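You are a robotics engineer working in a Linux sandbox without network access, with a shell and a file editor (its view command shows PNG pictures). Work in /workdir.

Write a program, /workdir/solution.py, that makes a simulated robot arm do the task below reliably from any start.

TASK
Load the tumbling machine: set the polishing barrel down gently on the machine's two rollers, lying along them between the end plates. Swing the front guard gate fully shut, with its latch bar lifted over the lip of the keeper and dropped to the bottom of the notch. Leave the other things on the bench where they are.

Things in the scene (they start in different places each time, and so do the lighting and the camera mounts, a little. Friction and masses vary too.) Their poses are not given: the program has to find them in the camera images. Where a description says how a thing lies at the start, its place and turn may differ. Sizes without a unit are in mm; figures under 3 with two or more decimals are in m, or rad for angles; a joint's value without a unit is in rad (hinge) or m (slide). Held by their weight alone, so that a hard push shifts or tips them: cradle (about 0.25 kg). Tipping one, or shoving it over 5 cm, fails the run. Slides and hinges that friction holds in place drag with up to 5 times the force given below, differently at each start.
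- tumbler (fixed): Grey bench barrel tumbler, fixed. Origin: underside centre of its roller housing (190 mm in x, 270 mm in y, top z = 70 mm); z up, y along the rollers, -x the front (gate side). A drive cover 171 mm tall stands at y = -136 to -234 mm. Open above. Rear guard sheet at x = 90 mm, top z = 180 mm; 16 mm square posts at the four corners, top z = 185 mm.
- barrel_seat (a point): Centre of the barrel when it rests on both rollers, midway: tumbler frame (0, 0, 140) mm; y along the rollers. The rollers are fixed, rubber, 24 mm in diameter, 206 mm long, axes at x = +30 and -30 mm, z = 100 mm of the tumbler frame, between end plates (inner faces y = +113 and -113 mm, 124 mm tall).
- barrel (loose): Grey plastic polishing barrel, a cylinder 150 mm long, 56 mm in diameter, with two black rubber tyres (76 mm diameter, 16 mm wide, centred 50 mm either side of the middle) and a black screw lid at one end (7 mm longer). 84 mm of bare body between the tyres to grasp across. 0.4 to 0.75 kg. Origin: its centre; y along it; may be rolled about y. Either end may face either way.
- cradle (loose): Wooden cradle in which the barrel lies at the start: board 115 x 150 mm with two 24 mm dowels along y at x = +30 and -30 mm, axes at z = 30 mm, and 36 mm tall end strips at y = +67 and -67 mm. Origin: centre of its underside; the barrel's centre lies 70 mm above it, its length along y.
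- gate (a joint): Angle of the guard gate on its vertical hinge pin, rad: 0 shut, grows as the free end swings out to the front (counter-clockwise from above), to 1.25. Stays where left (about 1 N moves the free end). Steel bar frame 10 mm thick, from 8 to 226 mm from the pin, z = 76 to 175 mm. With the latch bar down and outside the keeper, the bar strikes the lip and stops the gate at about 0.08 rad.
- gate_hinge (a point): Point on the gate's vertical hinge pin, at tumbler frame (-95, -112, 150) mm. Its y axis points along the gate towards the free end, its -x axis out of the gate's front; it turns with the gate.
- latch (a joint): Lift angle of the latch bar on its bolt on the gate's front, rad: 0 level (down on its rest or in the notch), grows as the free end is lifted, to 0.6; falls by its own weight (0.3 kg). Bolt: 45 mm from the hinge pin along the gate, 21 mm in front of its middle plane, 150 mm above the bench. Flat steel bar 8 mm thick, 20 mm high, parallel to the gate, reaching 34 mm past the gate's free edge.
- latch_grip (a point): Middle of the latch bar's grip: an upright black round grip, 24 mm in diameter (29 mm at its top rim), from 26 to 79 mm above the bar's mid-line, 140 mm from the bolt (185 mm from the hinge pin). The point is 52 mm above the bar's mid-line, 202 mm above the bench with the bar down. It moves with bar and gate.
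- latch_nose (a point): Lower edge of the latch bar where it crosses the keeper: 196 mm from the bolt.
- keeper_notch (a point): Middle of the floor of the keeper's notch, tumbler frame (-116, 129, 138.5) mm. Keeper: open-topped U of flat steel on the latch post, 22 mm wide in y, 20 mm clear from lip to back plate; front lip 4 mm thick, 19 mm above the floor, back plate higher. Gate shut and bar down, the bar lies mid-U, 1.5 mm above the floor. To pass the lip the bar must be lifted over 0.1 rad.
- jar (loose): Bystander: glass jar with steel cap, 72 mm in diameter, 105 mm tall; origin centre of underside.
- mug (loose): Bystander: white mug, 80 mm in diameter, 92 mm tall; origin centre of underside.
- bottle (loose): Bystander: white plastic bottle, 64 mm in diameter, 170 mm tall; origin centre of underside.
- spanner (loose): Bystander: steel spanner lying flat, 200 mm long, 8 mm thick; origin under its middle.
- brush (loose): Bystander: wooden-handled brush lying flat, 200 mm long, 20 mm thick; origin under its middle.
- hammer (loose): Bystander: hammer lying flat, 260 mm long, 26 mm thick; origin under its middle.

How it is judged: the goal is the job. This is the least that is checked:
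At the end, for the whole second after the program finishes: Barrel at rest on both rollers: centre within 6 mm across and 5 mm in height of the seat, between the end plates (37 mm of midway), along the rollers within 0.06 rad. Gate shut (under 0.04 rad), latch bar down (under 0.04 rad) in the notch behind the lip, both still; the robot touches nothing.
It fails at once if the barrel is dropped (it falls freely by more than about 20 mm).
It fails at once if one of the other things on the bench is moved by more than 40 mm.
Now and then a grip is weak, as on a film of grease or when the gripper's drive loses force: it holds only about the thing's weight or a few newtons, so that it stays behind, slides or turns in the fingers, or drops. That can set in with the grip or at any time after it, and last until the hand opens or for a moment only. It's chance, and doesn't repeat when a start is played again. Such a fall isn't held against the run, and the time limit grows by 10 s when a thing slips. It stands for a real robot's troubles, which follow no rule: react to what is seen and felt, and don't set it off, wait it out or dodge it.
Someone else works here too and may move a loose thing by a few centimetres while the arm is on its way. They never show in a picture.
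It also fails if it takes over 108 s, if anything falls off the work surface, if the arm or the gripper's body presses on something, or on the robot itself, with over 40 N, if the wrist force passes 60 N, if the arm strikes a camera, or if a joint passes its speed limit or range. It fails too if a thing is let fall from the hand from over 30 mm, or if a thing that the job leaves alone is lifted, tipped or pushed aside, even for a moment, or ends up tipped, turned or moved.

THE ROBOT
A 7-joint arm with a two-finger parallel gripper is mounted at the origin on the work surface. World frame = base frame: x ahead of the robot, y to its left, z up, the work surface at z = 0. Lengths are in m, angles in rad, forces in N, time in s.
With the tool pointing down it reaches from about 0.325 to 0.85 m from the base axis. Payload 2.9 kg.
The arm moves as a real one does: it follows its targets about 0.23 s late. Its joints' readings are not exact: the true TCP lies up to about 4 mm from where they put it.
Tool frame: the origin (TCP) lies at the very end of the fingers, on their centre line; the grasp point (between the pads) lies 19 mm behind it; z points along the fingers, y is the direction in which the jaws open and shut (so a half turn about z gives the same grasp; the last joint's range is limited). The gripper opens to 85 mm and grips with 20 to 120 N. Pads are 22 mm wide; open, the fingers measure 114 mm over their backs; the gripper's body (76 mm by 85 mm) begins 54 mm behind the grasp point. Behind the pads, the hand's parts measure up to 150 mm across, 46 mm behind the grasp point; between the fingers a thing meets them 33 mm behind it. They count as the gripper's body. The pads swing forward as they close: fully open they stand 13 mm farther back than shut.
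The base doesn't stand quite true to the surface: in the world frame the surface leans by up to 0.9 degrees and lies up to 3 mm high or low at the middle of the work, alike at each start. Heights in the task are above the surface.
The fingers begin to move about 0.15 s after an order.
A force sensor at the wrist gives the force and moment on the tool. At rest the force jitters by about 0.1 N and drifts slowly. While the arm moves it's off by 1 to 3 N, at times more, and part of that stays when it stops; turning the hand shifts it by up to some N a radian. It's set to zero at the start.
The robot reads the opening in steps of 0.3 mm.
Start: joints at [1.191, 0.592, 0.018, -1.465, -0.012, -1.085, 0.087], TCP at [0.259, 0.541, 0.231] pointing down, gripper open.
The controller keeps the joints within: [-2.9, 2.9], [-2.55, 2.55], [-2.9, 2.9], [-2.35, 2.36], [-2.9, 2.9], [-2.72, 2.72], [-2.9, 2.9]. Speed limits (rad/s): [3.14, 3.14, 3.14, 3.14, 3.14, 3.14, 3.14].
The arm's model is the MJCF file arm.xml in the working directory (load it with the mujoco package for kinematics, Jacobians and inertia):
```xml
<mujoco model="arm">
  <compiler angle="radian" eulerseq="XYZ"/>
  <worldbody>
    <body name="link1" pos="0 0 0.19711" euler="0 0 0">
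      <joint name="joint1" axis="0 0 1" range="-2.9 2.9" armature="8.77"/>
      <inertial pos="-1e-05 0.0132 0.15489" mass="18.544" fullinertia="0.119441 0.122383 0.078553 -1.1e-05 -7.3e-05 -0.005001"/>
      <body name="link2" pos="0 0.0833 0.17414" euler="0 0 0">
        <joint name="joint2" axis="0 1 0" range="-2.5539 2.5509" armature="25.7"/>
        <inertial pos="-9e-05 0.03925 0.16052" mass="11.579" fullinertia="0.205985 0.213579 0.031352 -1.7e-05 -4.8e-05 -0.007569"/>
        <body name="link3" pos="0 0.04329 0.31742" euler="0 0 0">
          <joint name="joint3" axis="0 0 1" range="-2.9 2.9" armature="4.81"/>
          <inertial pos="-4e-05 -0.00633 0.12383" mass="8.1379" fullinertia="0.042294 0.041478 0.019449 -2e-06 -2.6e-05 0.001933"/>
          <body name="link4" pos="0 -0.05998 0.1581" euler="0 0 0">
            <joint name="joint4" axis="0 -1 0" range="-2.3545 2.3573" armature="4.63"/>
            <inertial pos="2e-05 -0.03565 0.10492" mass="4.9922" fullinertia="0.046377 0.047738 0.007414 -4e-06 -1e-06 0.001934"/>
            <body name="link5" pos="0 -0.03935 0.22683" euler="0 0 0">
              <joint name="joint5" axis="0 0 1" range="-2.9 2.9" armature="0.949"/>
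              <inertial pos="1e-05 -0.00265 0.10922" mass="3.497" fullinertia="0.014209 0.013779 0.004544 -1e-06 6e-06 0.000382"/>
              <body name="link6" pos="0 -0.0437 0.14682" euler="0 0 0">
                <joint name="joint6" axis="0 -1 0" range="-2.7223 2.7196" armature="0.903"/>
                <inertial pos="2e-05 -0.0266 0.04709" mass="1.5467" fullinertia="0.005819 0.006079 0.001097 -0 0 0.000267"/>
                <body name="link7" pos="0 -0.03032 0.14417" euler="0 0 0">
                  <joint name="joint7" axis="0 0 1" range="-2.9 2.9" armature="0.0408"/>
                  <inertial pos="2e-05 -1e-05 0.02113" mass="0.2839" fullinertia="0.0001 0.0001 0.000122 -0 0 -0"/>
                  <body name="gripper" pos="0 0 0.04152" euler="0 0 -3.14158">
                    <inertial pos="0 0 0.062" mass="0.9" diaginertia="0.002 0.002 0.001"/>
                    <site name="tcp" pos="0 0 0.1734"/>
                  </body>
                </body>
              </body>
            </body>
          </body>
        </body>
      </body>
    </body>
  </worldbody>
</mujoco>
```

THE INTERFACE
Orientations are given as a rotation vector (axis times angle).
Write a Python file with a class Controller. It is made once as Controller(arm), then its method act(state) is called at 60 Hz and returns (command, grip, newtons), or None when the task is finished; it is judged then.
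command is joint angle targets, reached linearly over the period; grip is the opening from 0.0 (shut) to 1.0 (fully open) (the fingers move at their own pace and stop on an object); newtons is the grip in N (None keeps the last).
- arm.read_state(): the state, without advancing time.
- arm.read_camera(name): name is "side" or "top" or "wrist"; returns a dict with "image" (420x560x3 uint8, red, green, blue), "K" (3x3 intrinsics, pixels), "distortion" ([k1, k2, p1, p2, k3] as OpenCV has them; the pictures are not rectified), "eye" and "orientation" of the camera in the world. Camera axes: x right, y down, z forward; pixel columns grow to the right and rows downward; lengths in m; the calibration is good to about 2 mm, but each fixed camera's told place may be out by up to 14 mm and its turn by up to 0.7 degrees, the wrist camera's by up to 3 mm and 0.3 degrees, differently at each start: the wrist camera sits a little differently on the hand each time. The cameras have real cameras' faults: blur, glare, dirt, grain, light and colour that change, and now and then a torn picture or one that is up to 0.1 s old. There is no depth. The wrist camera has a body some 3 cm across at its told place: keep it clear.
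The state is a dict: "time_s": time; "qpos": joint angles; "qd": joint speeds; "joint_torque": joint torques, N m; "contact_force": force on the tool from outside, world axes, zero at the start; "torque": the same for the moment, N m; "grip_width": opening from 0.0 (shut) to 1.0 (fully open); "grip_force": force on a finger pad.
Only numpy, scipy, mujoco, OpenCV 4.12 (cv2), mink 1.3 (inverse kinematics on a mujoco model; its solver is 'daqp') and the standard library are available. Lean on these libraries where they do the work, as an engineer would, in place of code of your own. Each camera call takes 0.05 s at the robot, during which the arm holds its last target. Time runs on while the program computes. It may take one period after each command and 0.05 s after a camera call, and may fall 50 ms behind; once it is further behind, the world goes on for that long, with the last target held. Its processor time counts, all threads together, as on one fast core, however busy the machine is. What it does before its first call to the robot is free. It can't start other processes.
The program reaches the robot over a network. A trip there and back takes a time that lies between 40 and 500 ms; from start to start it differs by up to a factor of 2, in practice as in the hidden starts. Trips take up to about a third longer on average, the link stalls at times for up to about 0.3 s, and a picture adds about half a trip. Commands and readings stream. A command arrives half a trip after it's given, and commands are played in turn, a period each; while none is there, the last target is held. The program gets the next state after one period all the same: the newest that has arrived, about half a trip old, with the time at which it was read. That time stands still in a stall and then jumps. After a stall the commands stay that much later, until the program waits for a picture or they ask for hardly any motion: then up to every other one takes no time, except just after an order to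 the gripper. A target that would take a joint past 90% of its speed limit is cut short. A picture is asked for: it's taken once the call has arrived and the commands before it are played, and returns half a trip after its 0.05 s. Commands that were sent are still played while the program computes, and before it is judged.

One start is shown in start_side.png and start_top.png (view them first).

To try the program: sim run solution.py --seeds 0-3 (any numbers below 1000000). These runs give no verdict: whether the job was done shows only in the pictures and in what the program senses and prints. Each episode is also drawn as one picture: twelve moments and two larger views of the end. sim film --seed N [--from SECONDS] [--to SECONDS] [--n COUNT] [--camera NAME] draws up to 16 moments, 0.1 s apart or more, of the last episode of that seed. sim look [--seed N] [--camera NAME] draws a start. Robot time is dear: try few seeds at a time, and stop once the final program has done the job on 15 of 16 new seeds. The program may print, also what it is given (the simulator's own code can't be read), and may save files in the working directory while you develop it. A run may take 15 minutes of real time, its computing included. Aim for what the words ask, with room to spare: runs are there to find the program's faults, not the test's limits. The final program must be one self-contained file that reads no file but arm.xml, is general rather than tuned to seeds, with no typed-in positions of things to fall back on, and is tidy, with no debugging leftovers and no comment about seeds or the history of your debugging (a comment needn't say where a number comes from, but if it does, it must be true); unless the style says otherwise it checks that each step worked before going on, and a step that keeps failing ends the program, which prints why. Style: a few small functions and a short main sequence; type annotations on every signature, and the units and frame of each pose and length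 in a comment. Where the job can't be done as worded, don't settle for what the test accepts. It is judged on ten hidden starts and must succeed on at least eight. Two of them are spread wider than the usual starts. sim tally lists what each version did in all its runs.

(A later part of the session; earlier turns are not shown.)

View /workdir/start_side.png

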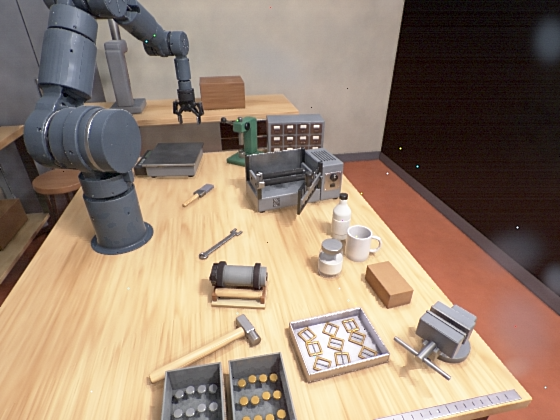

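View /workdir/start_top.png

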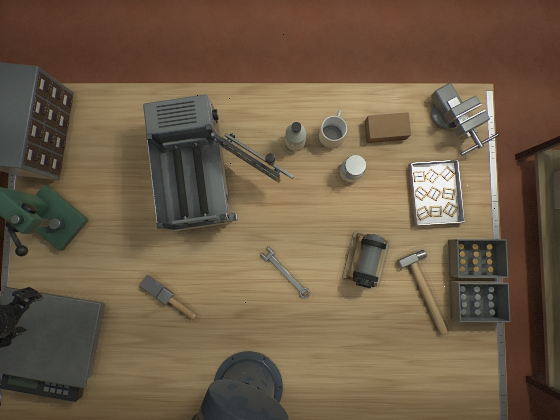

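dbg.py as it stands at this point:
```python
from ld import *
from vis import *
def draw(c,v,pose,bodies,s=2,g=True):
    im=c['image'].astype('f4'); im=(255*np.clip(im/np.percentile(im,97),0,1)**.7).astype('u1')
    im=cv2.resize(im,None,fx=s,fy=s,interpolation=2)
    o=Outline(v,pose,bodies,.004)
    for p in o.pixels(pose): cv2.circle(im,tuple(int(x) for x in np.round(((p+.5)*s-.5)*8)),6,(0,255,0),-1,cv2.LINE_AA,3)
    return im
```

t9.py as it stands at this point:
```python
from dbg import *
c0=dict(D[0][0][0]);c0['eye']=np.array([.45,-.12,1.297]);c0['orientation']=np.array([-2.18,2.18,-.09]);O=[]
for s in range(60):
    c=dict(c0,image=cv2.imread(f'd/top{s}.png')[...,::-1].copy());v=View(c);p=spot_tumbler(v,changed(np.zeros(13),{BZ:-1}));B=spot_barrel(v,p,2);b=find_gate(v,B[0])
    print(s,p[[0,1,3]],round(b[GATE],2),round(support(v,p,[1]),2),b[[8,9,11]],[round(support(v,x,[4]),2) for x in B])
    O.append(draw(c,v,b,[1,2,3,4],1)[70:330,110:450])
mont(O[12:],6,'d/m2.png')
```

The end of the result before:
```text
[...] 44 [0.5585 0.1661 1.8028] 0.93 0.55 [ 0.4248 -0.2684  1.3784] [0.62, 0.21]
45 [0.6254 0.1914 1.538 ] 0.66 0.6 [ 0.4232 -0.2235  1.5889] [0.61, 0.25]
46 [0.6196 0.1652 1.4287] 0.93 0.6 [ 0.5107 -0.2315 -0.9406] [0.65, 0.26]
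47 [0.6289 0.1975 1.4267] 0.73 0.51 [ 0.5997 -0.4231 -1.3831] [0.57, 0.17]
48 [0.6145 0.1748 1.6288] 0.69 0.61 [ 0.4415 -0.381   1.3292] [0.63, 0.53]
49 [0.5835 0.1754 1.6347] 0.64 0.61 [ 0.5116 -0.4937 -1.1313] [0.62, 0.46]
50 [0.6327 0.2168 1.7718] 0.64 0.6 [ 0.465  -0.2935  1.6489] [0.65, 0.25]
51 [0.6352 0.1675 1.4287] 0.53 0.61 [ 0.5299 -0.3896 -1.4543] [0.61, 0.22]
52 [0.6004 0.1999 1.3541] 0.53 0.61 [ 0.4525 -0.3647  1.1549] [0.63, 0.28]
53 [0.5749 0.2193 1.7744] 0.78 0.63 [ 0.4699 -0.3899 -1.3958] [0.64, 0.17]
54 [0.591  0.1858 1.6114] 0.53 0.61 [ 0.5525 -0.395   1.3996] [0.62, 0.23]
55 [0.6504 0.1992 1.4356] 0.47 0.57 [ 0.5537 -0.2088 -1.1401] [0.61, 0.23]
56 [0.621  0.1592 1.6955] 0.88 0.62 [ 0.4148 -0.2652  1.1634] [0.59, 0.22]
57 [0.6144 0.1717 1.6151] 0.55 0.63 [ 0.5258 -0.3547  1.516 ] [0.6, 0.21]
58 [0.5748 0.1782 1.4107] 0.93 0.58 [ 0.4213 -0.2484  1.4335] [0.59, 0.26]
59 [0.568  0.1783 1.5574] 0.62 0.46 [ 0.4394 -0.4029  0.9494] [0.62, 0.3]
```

```bash
cd /workdir; cat > t10.py <<'E'
from dbg import *
O=[]
for f in ['45962','43219','44381','46725','42492','46336']:
    P,L=pickle.load(open(f'd/r_{f}.pkl','rb'));c=P[-2];v=View(c,c['width']);p=c['scene']
    S=[]
    for l in np.arange(0,.27,.04):
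        q=sweep(v,changed(p,{LATCH:l}),[2,3],{GATE:span(.03,.004),TX:span(.003,.001),TY:span(.002,.001)});S.append(support(v,q,[3]))
    print(np.round(S,2));O.append(draw(c,v,p,[2,3],1))
    m=(L[:,0]>c['t'])&(L[:,4]<30);print('  lift-dir force',L[m,16].min().round(1),L[m,16].max().round(1),'push',L[m,15].max().round(1))
O+=[cv2.imread(f'd/top{s}.png')[...,::-1] for s in (17,31)]
mont(O,4,'d/m.png')
E
OPENBLAS_NUM_THREADS=1 python t10.py
```

View /workdir/d/m.png

```text
[0.59 0.62 0.61 0.66 0.63 0.66 0.63]
  lift-dir force -2.5 0.2 push 15.9
[0.57 0.58 0.59 0.61 0.62 0.67 0.63]
  lift-dir force -3.1 1.6 push 9.0
[0.57 0.61 0.61 0.64 0.64 0.66 0.64]
  lift-dir force -1.4 1.1 push 13.7
[0.51 0.52 0.54 0.55 0.55 0.59 0.62]
  lift-dir force -2.6 1.3 push 17.3
[0.57 0.62 0.65 0.65 0.66 0.65 0.63]
  lift-dir force -3.1 0.0 push 17.4
[0.57 0.59 0.59 0.61 0.62 0.62 0.64]
  lift-dir force -2.6 -0.3 push 10.8
```

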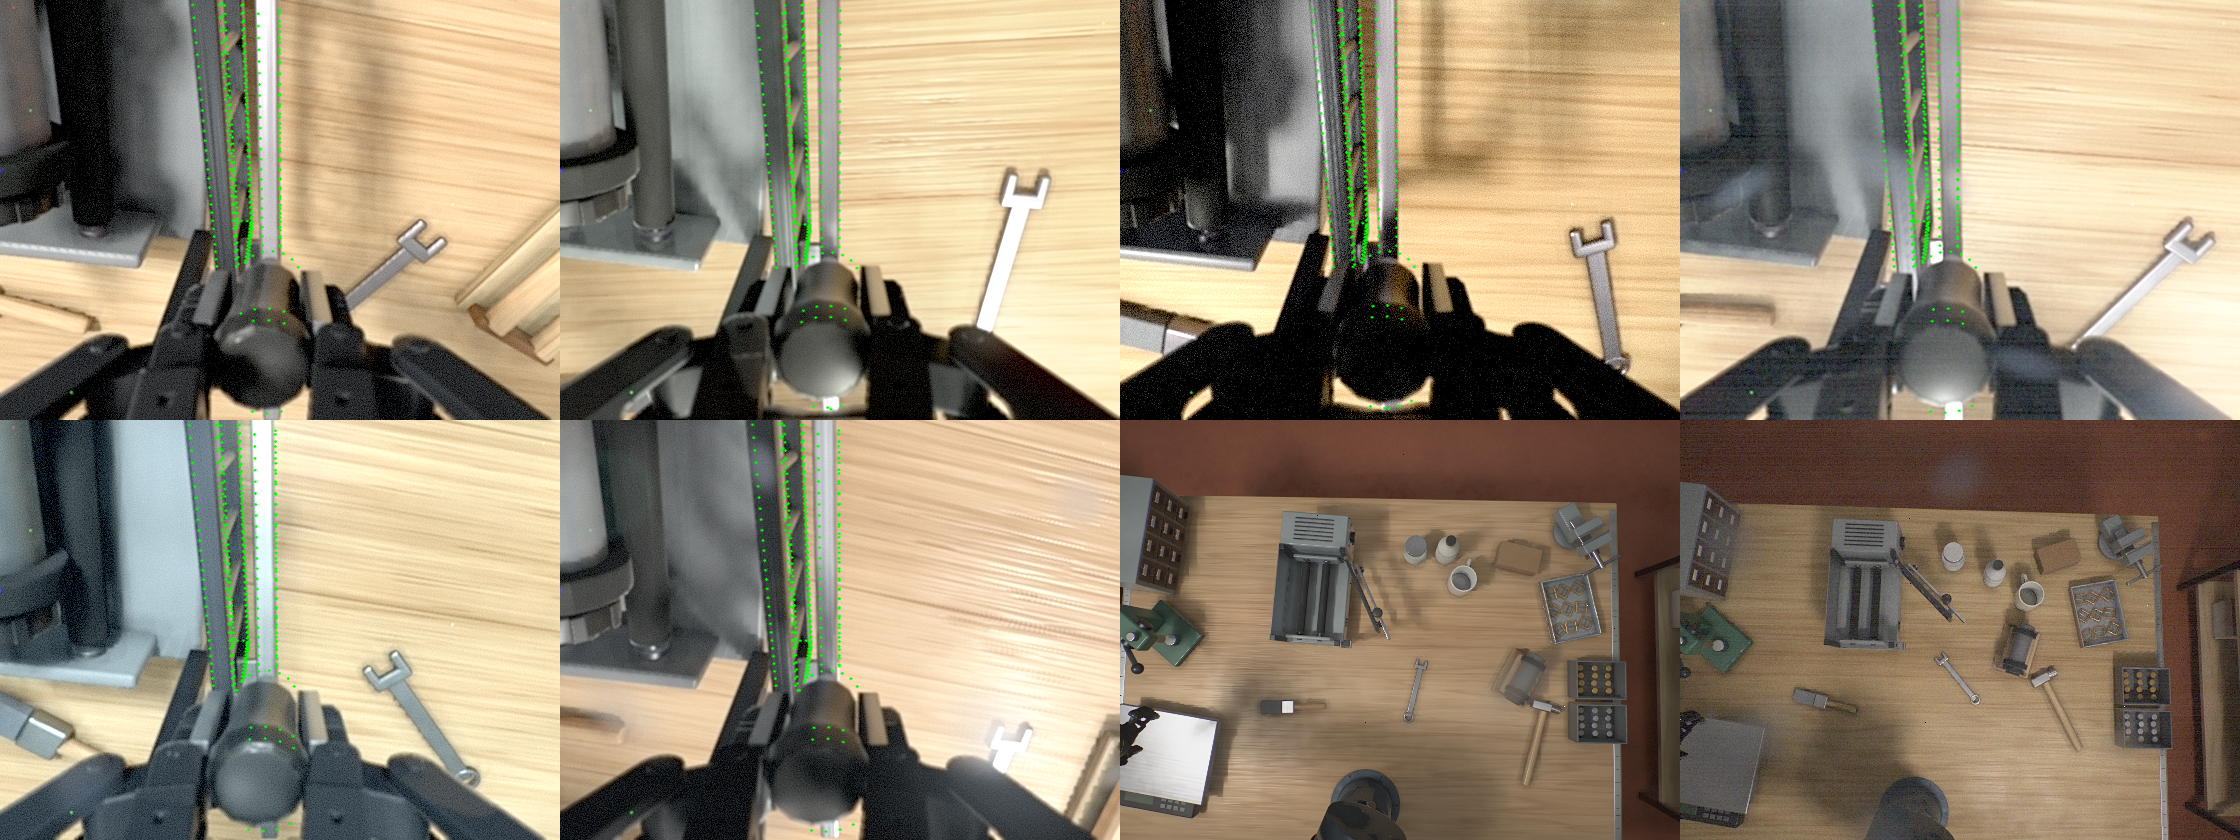

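```bash
cd /workdir; cat > t11.py <<'E'
from dbg import *
c0=dict(D[0][0][0]);c0['eye']=np.array([.45,-.12,1.297]);c0['orientation']=np.array([-2.18,2.18,-.09])
for s in (17,31,22,24,32,48,49):
    v=View(dict(c0,image=cv2.imread(f'd/top{s}.png')[...,::-1].copy()));p=spot_tumbler(v,changed(np.zeros(13),{BZ:-1}))
    print(s,[(b[8:10].round(2).tolist(),round(support(v,b,[4]),2),len(Outline(v,b,[4],.005).body)) for b in spot_barrel(v,p,6)])
Q=np.load('d/q.npy');F=[]
for d,p in zip(D,Q):
    p=changed(p,{BZ:-1})
    for k in (2,3,4,5):
        v=View(d[0][k],.085);r=[]
        for dx,dy in ((-.08,0),(-.2,0),(-.08,.15),(-.08,-.15)):
            q=find_barrel(v,changed(p,{BX:v.eye[0]+dx,BY:v.eye[1]+dy,BZ:.07}),[.035,.065,.11,.14],True)
            r.append((round(support(v,q,[4]),2),len(Outline(v,q,[4],.005).body)))
        print(k,r)
E
OPENBLAS_NUM_THREADS=1 python t11.py
```

```text
17 [([0.06, 0.48], 0.25, 249), ([0.12, 0.7], 0.27, 149), ([0.18, -0.74], 0.23, 258), ([0.3, 0.59], 0.25, 256), ([0.26, 0.47], 0.21, 255), ([0.4, -0.49], 0.4, 263)]
31 [([0.49, -0.3], 0.44, 263), ([0.77, -0.09], 0.21, 255), ([0.16, -0.72], 0.14, 253), ([0.59, -0.31], 0.19, 259), ([0.67, -0.03], 0.13, 255), ([0.34, 0.33], 0.18, 255)]
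22 [([0.53, -0.32], 0.61, 241), ([0.77, 0.25], 0.6, 38), ([0.76, -0.14], 0.24, 258), ([0.64, -0.03], 0.15, 255), ([0.29, 0.71], 0.4, 150), ([0.3, 0.31], 0.23, 262)]
24 [([0.59, -0.37], 0.62, 262), ([0.75, 0.24], 0.48, 27), ([0.27, 0.6], 0.25, 254), ([0.61, 0.59], 0.34, 241), ([0.38, 0.33], 0.24, 255), ([0.25, 0.48], 0.27, 257)]
32 [([0.52, -0.22], 0.6, 242), ([0.78, 0.28], 0.55, 35), ([0.69, -0.34], 0.19, 255), ([0.21, -0.74], 0.2, 258), ([0.79, -0.23], 0.19, 261), ([0.55, -0.07], 0.22, 259)]
48 [([0.44, -0.38], 0.63, 217), ([0.8, 0.27], 0.53, 25), ([0.33, 0.34], 0.23, 262), ([0.26, 0.48], 0.24, 257), ([0.17, -0.74], 0.22, 258), ([0.81, -0.22], 0.24, 257)]
49 [([0.51, -0.49], 0.62, 261), ([0.76, 0.27], 0.46, 18), ([0.42, 0.7], 0.22, 181), ([0.24, 0.58], 0.18, 254), ([0.29, 0.7], 0.33, 172), ([0.31, 0.22], 0.23, 259)]
2 [(0.26, 240), (0.25, 245), (0.0, 9), (0.27, 166)]
3 [(0.23, 237), (0.24, 144), (0.23, 150), (0.33, 108)]
4 [(0.26, 169), (0.21, 125), (0.2, 138), (0.22, 68)]
5 [(0.66, 240), (0.32, 254), (0.2, 235), (0.5, 235)]
2 [(0.23, 248), (0.26, 200), (0.22, 10), (0.15, 175)]
3 [(0.19, 193), (0.26, 107), (0.47, 20), (0.16, 106)]
4 [(0.29, 117), (0.13, 212), (0.58, 22), (0.13, 198)]
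5 [(0.54, 238), (0.54, 238), (0.55, 238), (0.21, 219)]
2 [(0.28, 174), (0.3, 135), (0.23, 69), (0.23, 188)]
3 [(0.48, 29), (0.26, 168), (0.29, 21), (0.26, 81)]
4 [(0.25, 151), (0.25, 147), (0.31, 139), (0.27, 153)]
5 [(0.64, 234), (0.11, 128), (0.64, 234), (0.32, 83)]
2 [(0.23, 255), (0.23, 146), (0.3, 127), (0.24, 174)]
3 [(0.23, 205), (0.29, 46), (0.23, 122), (0.15, 105)]
4 [(0.22, 226), (0.19, 197), (0.37, 76), (0.23, 154)]
5 [(0.68, 228), (0.14, 126), (0.35, 58), (0.29, 241)]
2 [(0.25, 135), (0.25, 135), (0.31, 76), (0.27, 181)]
3 [(0.26, 75), (0.24, 143), (0.24, 109), (0.31, 91)]
4 [(0.2, 133), (0.26, 194), (0.34, 57), (0.24, 72)]
5 [(0.25, 255), (0.12, 146), (0.16, 143), (0.42, 196)]
2 [(0.23, 234), (0.24, 135), (0.3, 142), (0.24, 190)]
3 [(0.2, 208), (0.29, 56), (0.36, 40), (0.3, 167)]
4 [(0.27, 128), (0.27, 128), (0.44, 22), (0.27, 131)]
5 [(0.72, 250), (0.72, 250), (0.25, 161), (0.4, 121)]
2 [(0.2, 225), (0.3, 202), (0.36, 149), (0.22, 90)]
3 [(0.0, 0), (0.15, 102), (0.19, 191), (0.29, 118)]
4 [(0.35, 196), (0.23, 165), (0.2, 110), (0.34, 168)]
5 [(0.64, 254), (0.64, 254), (0.19, 227), (0.64, 254)]
```

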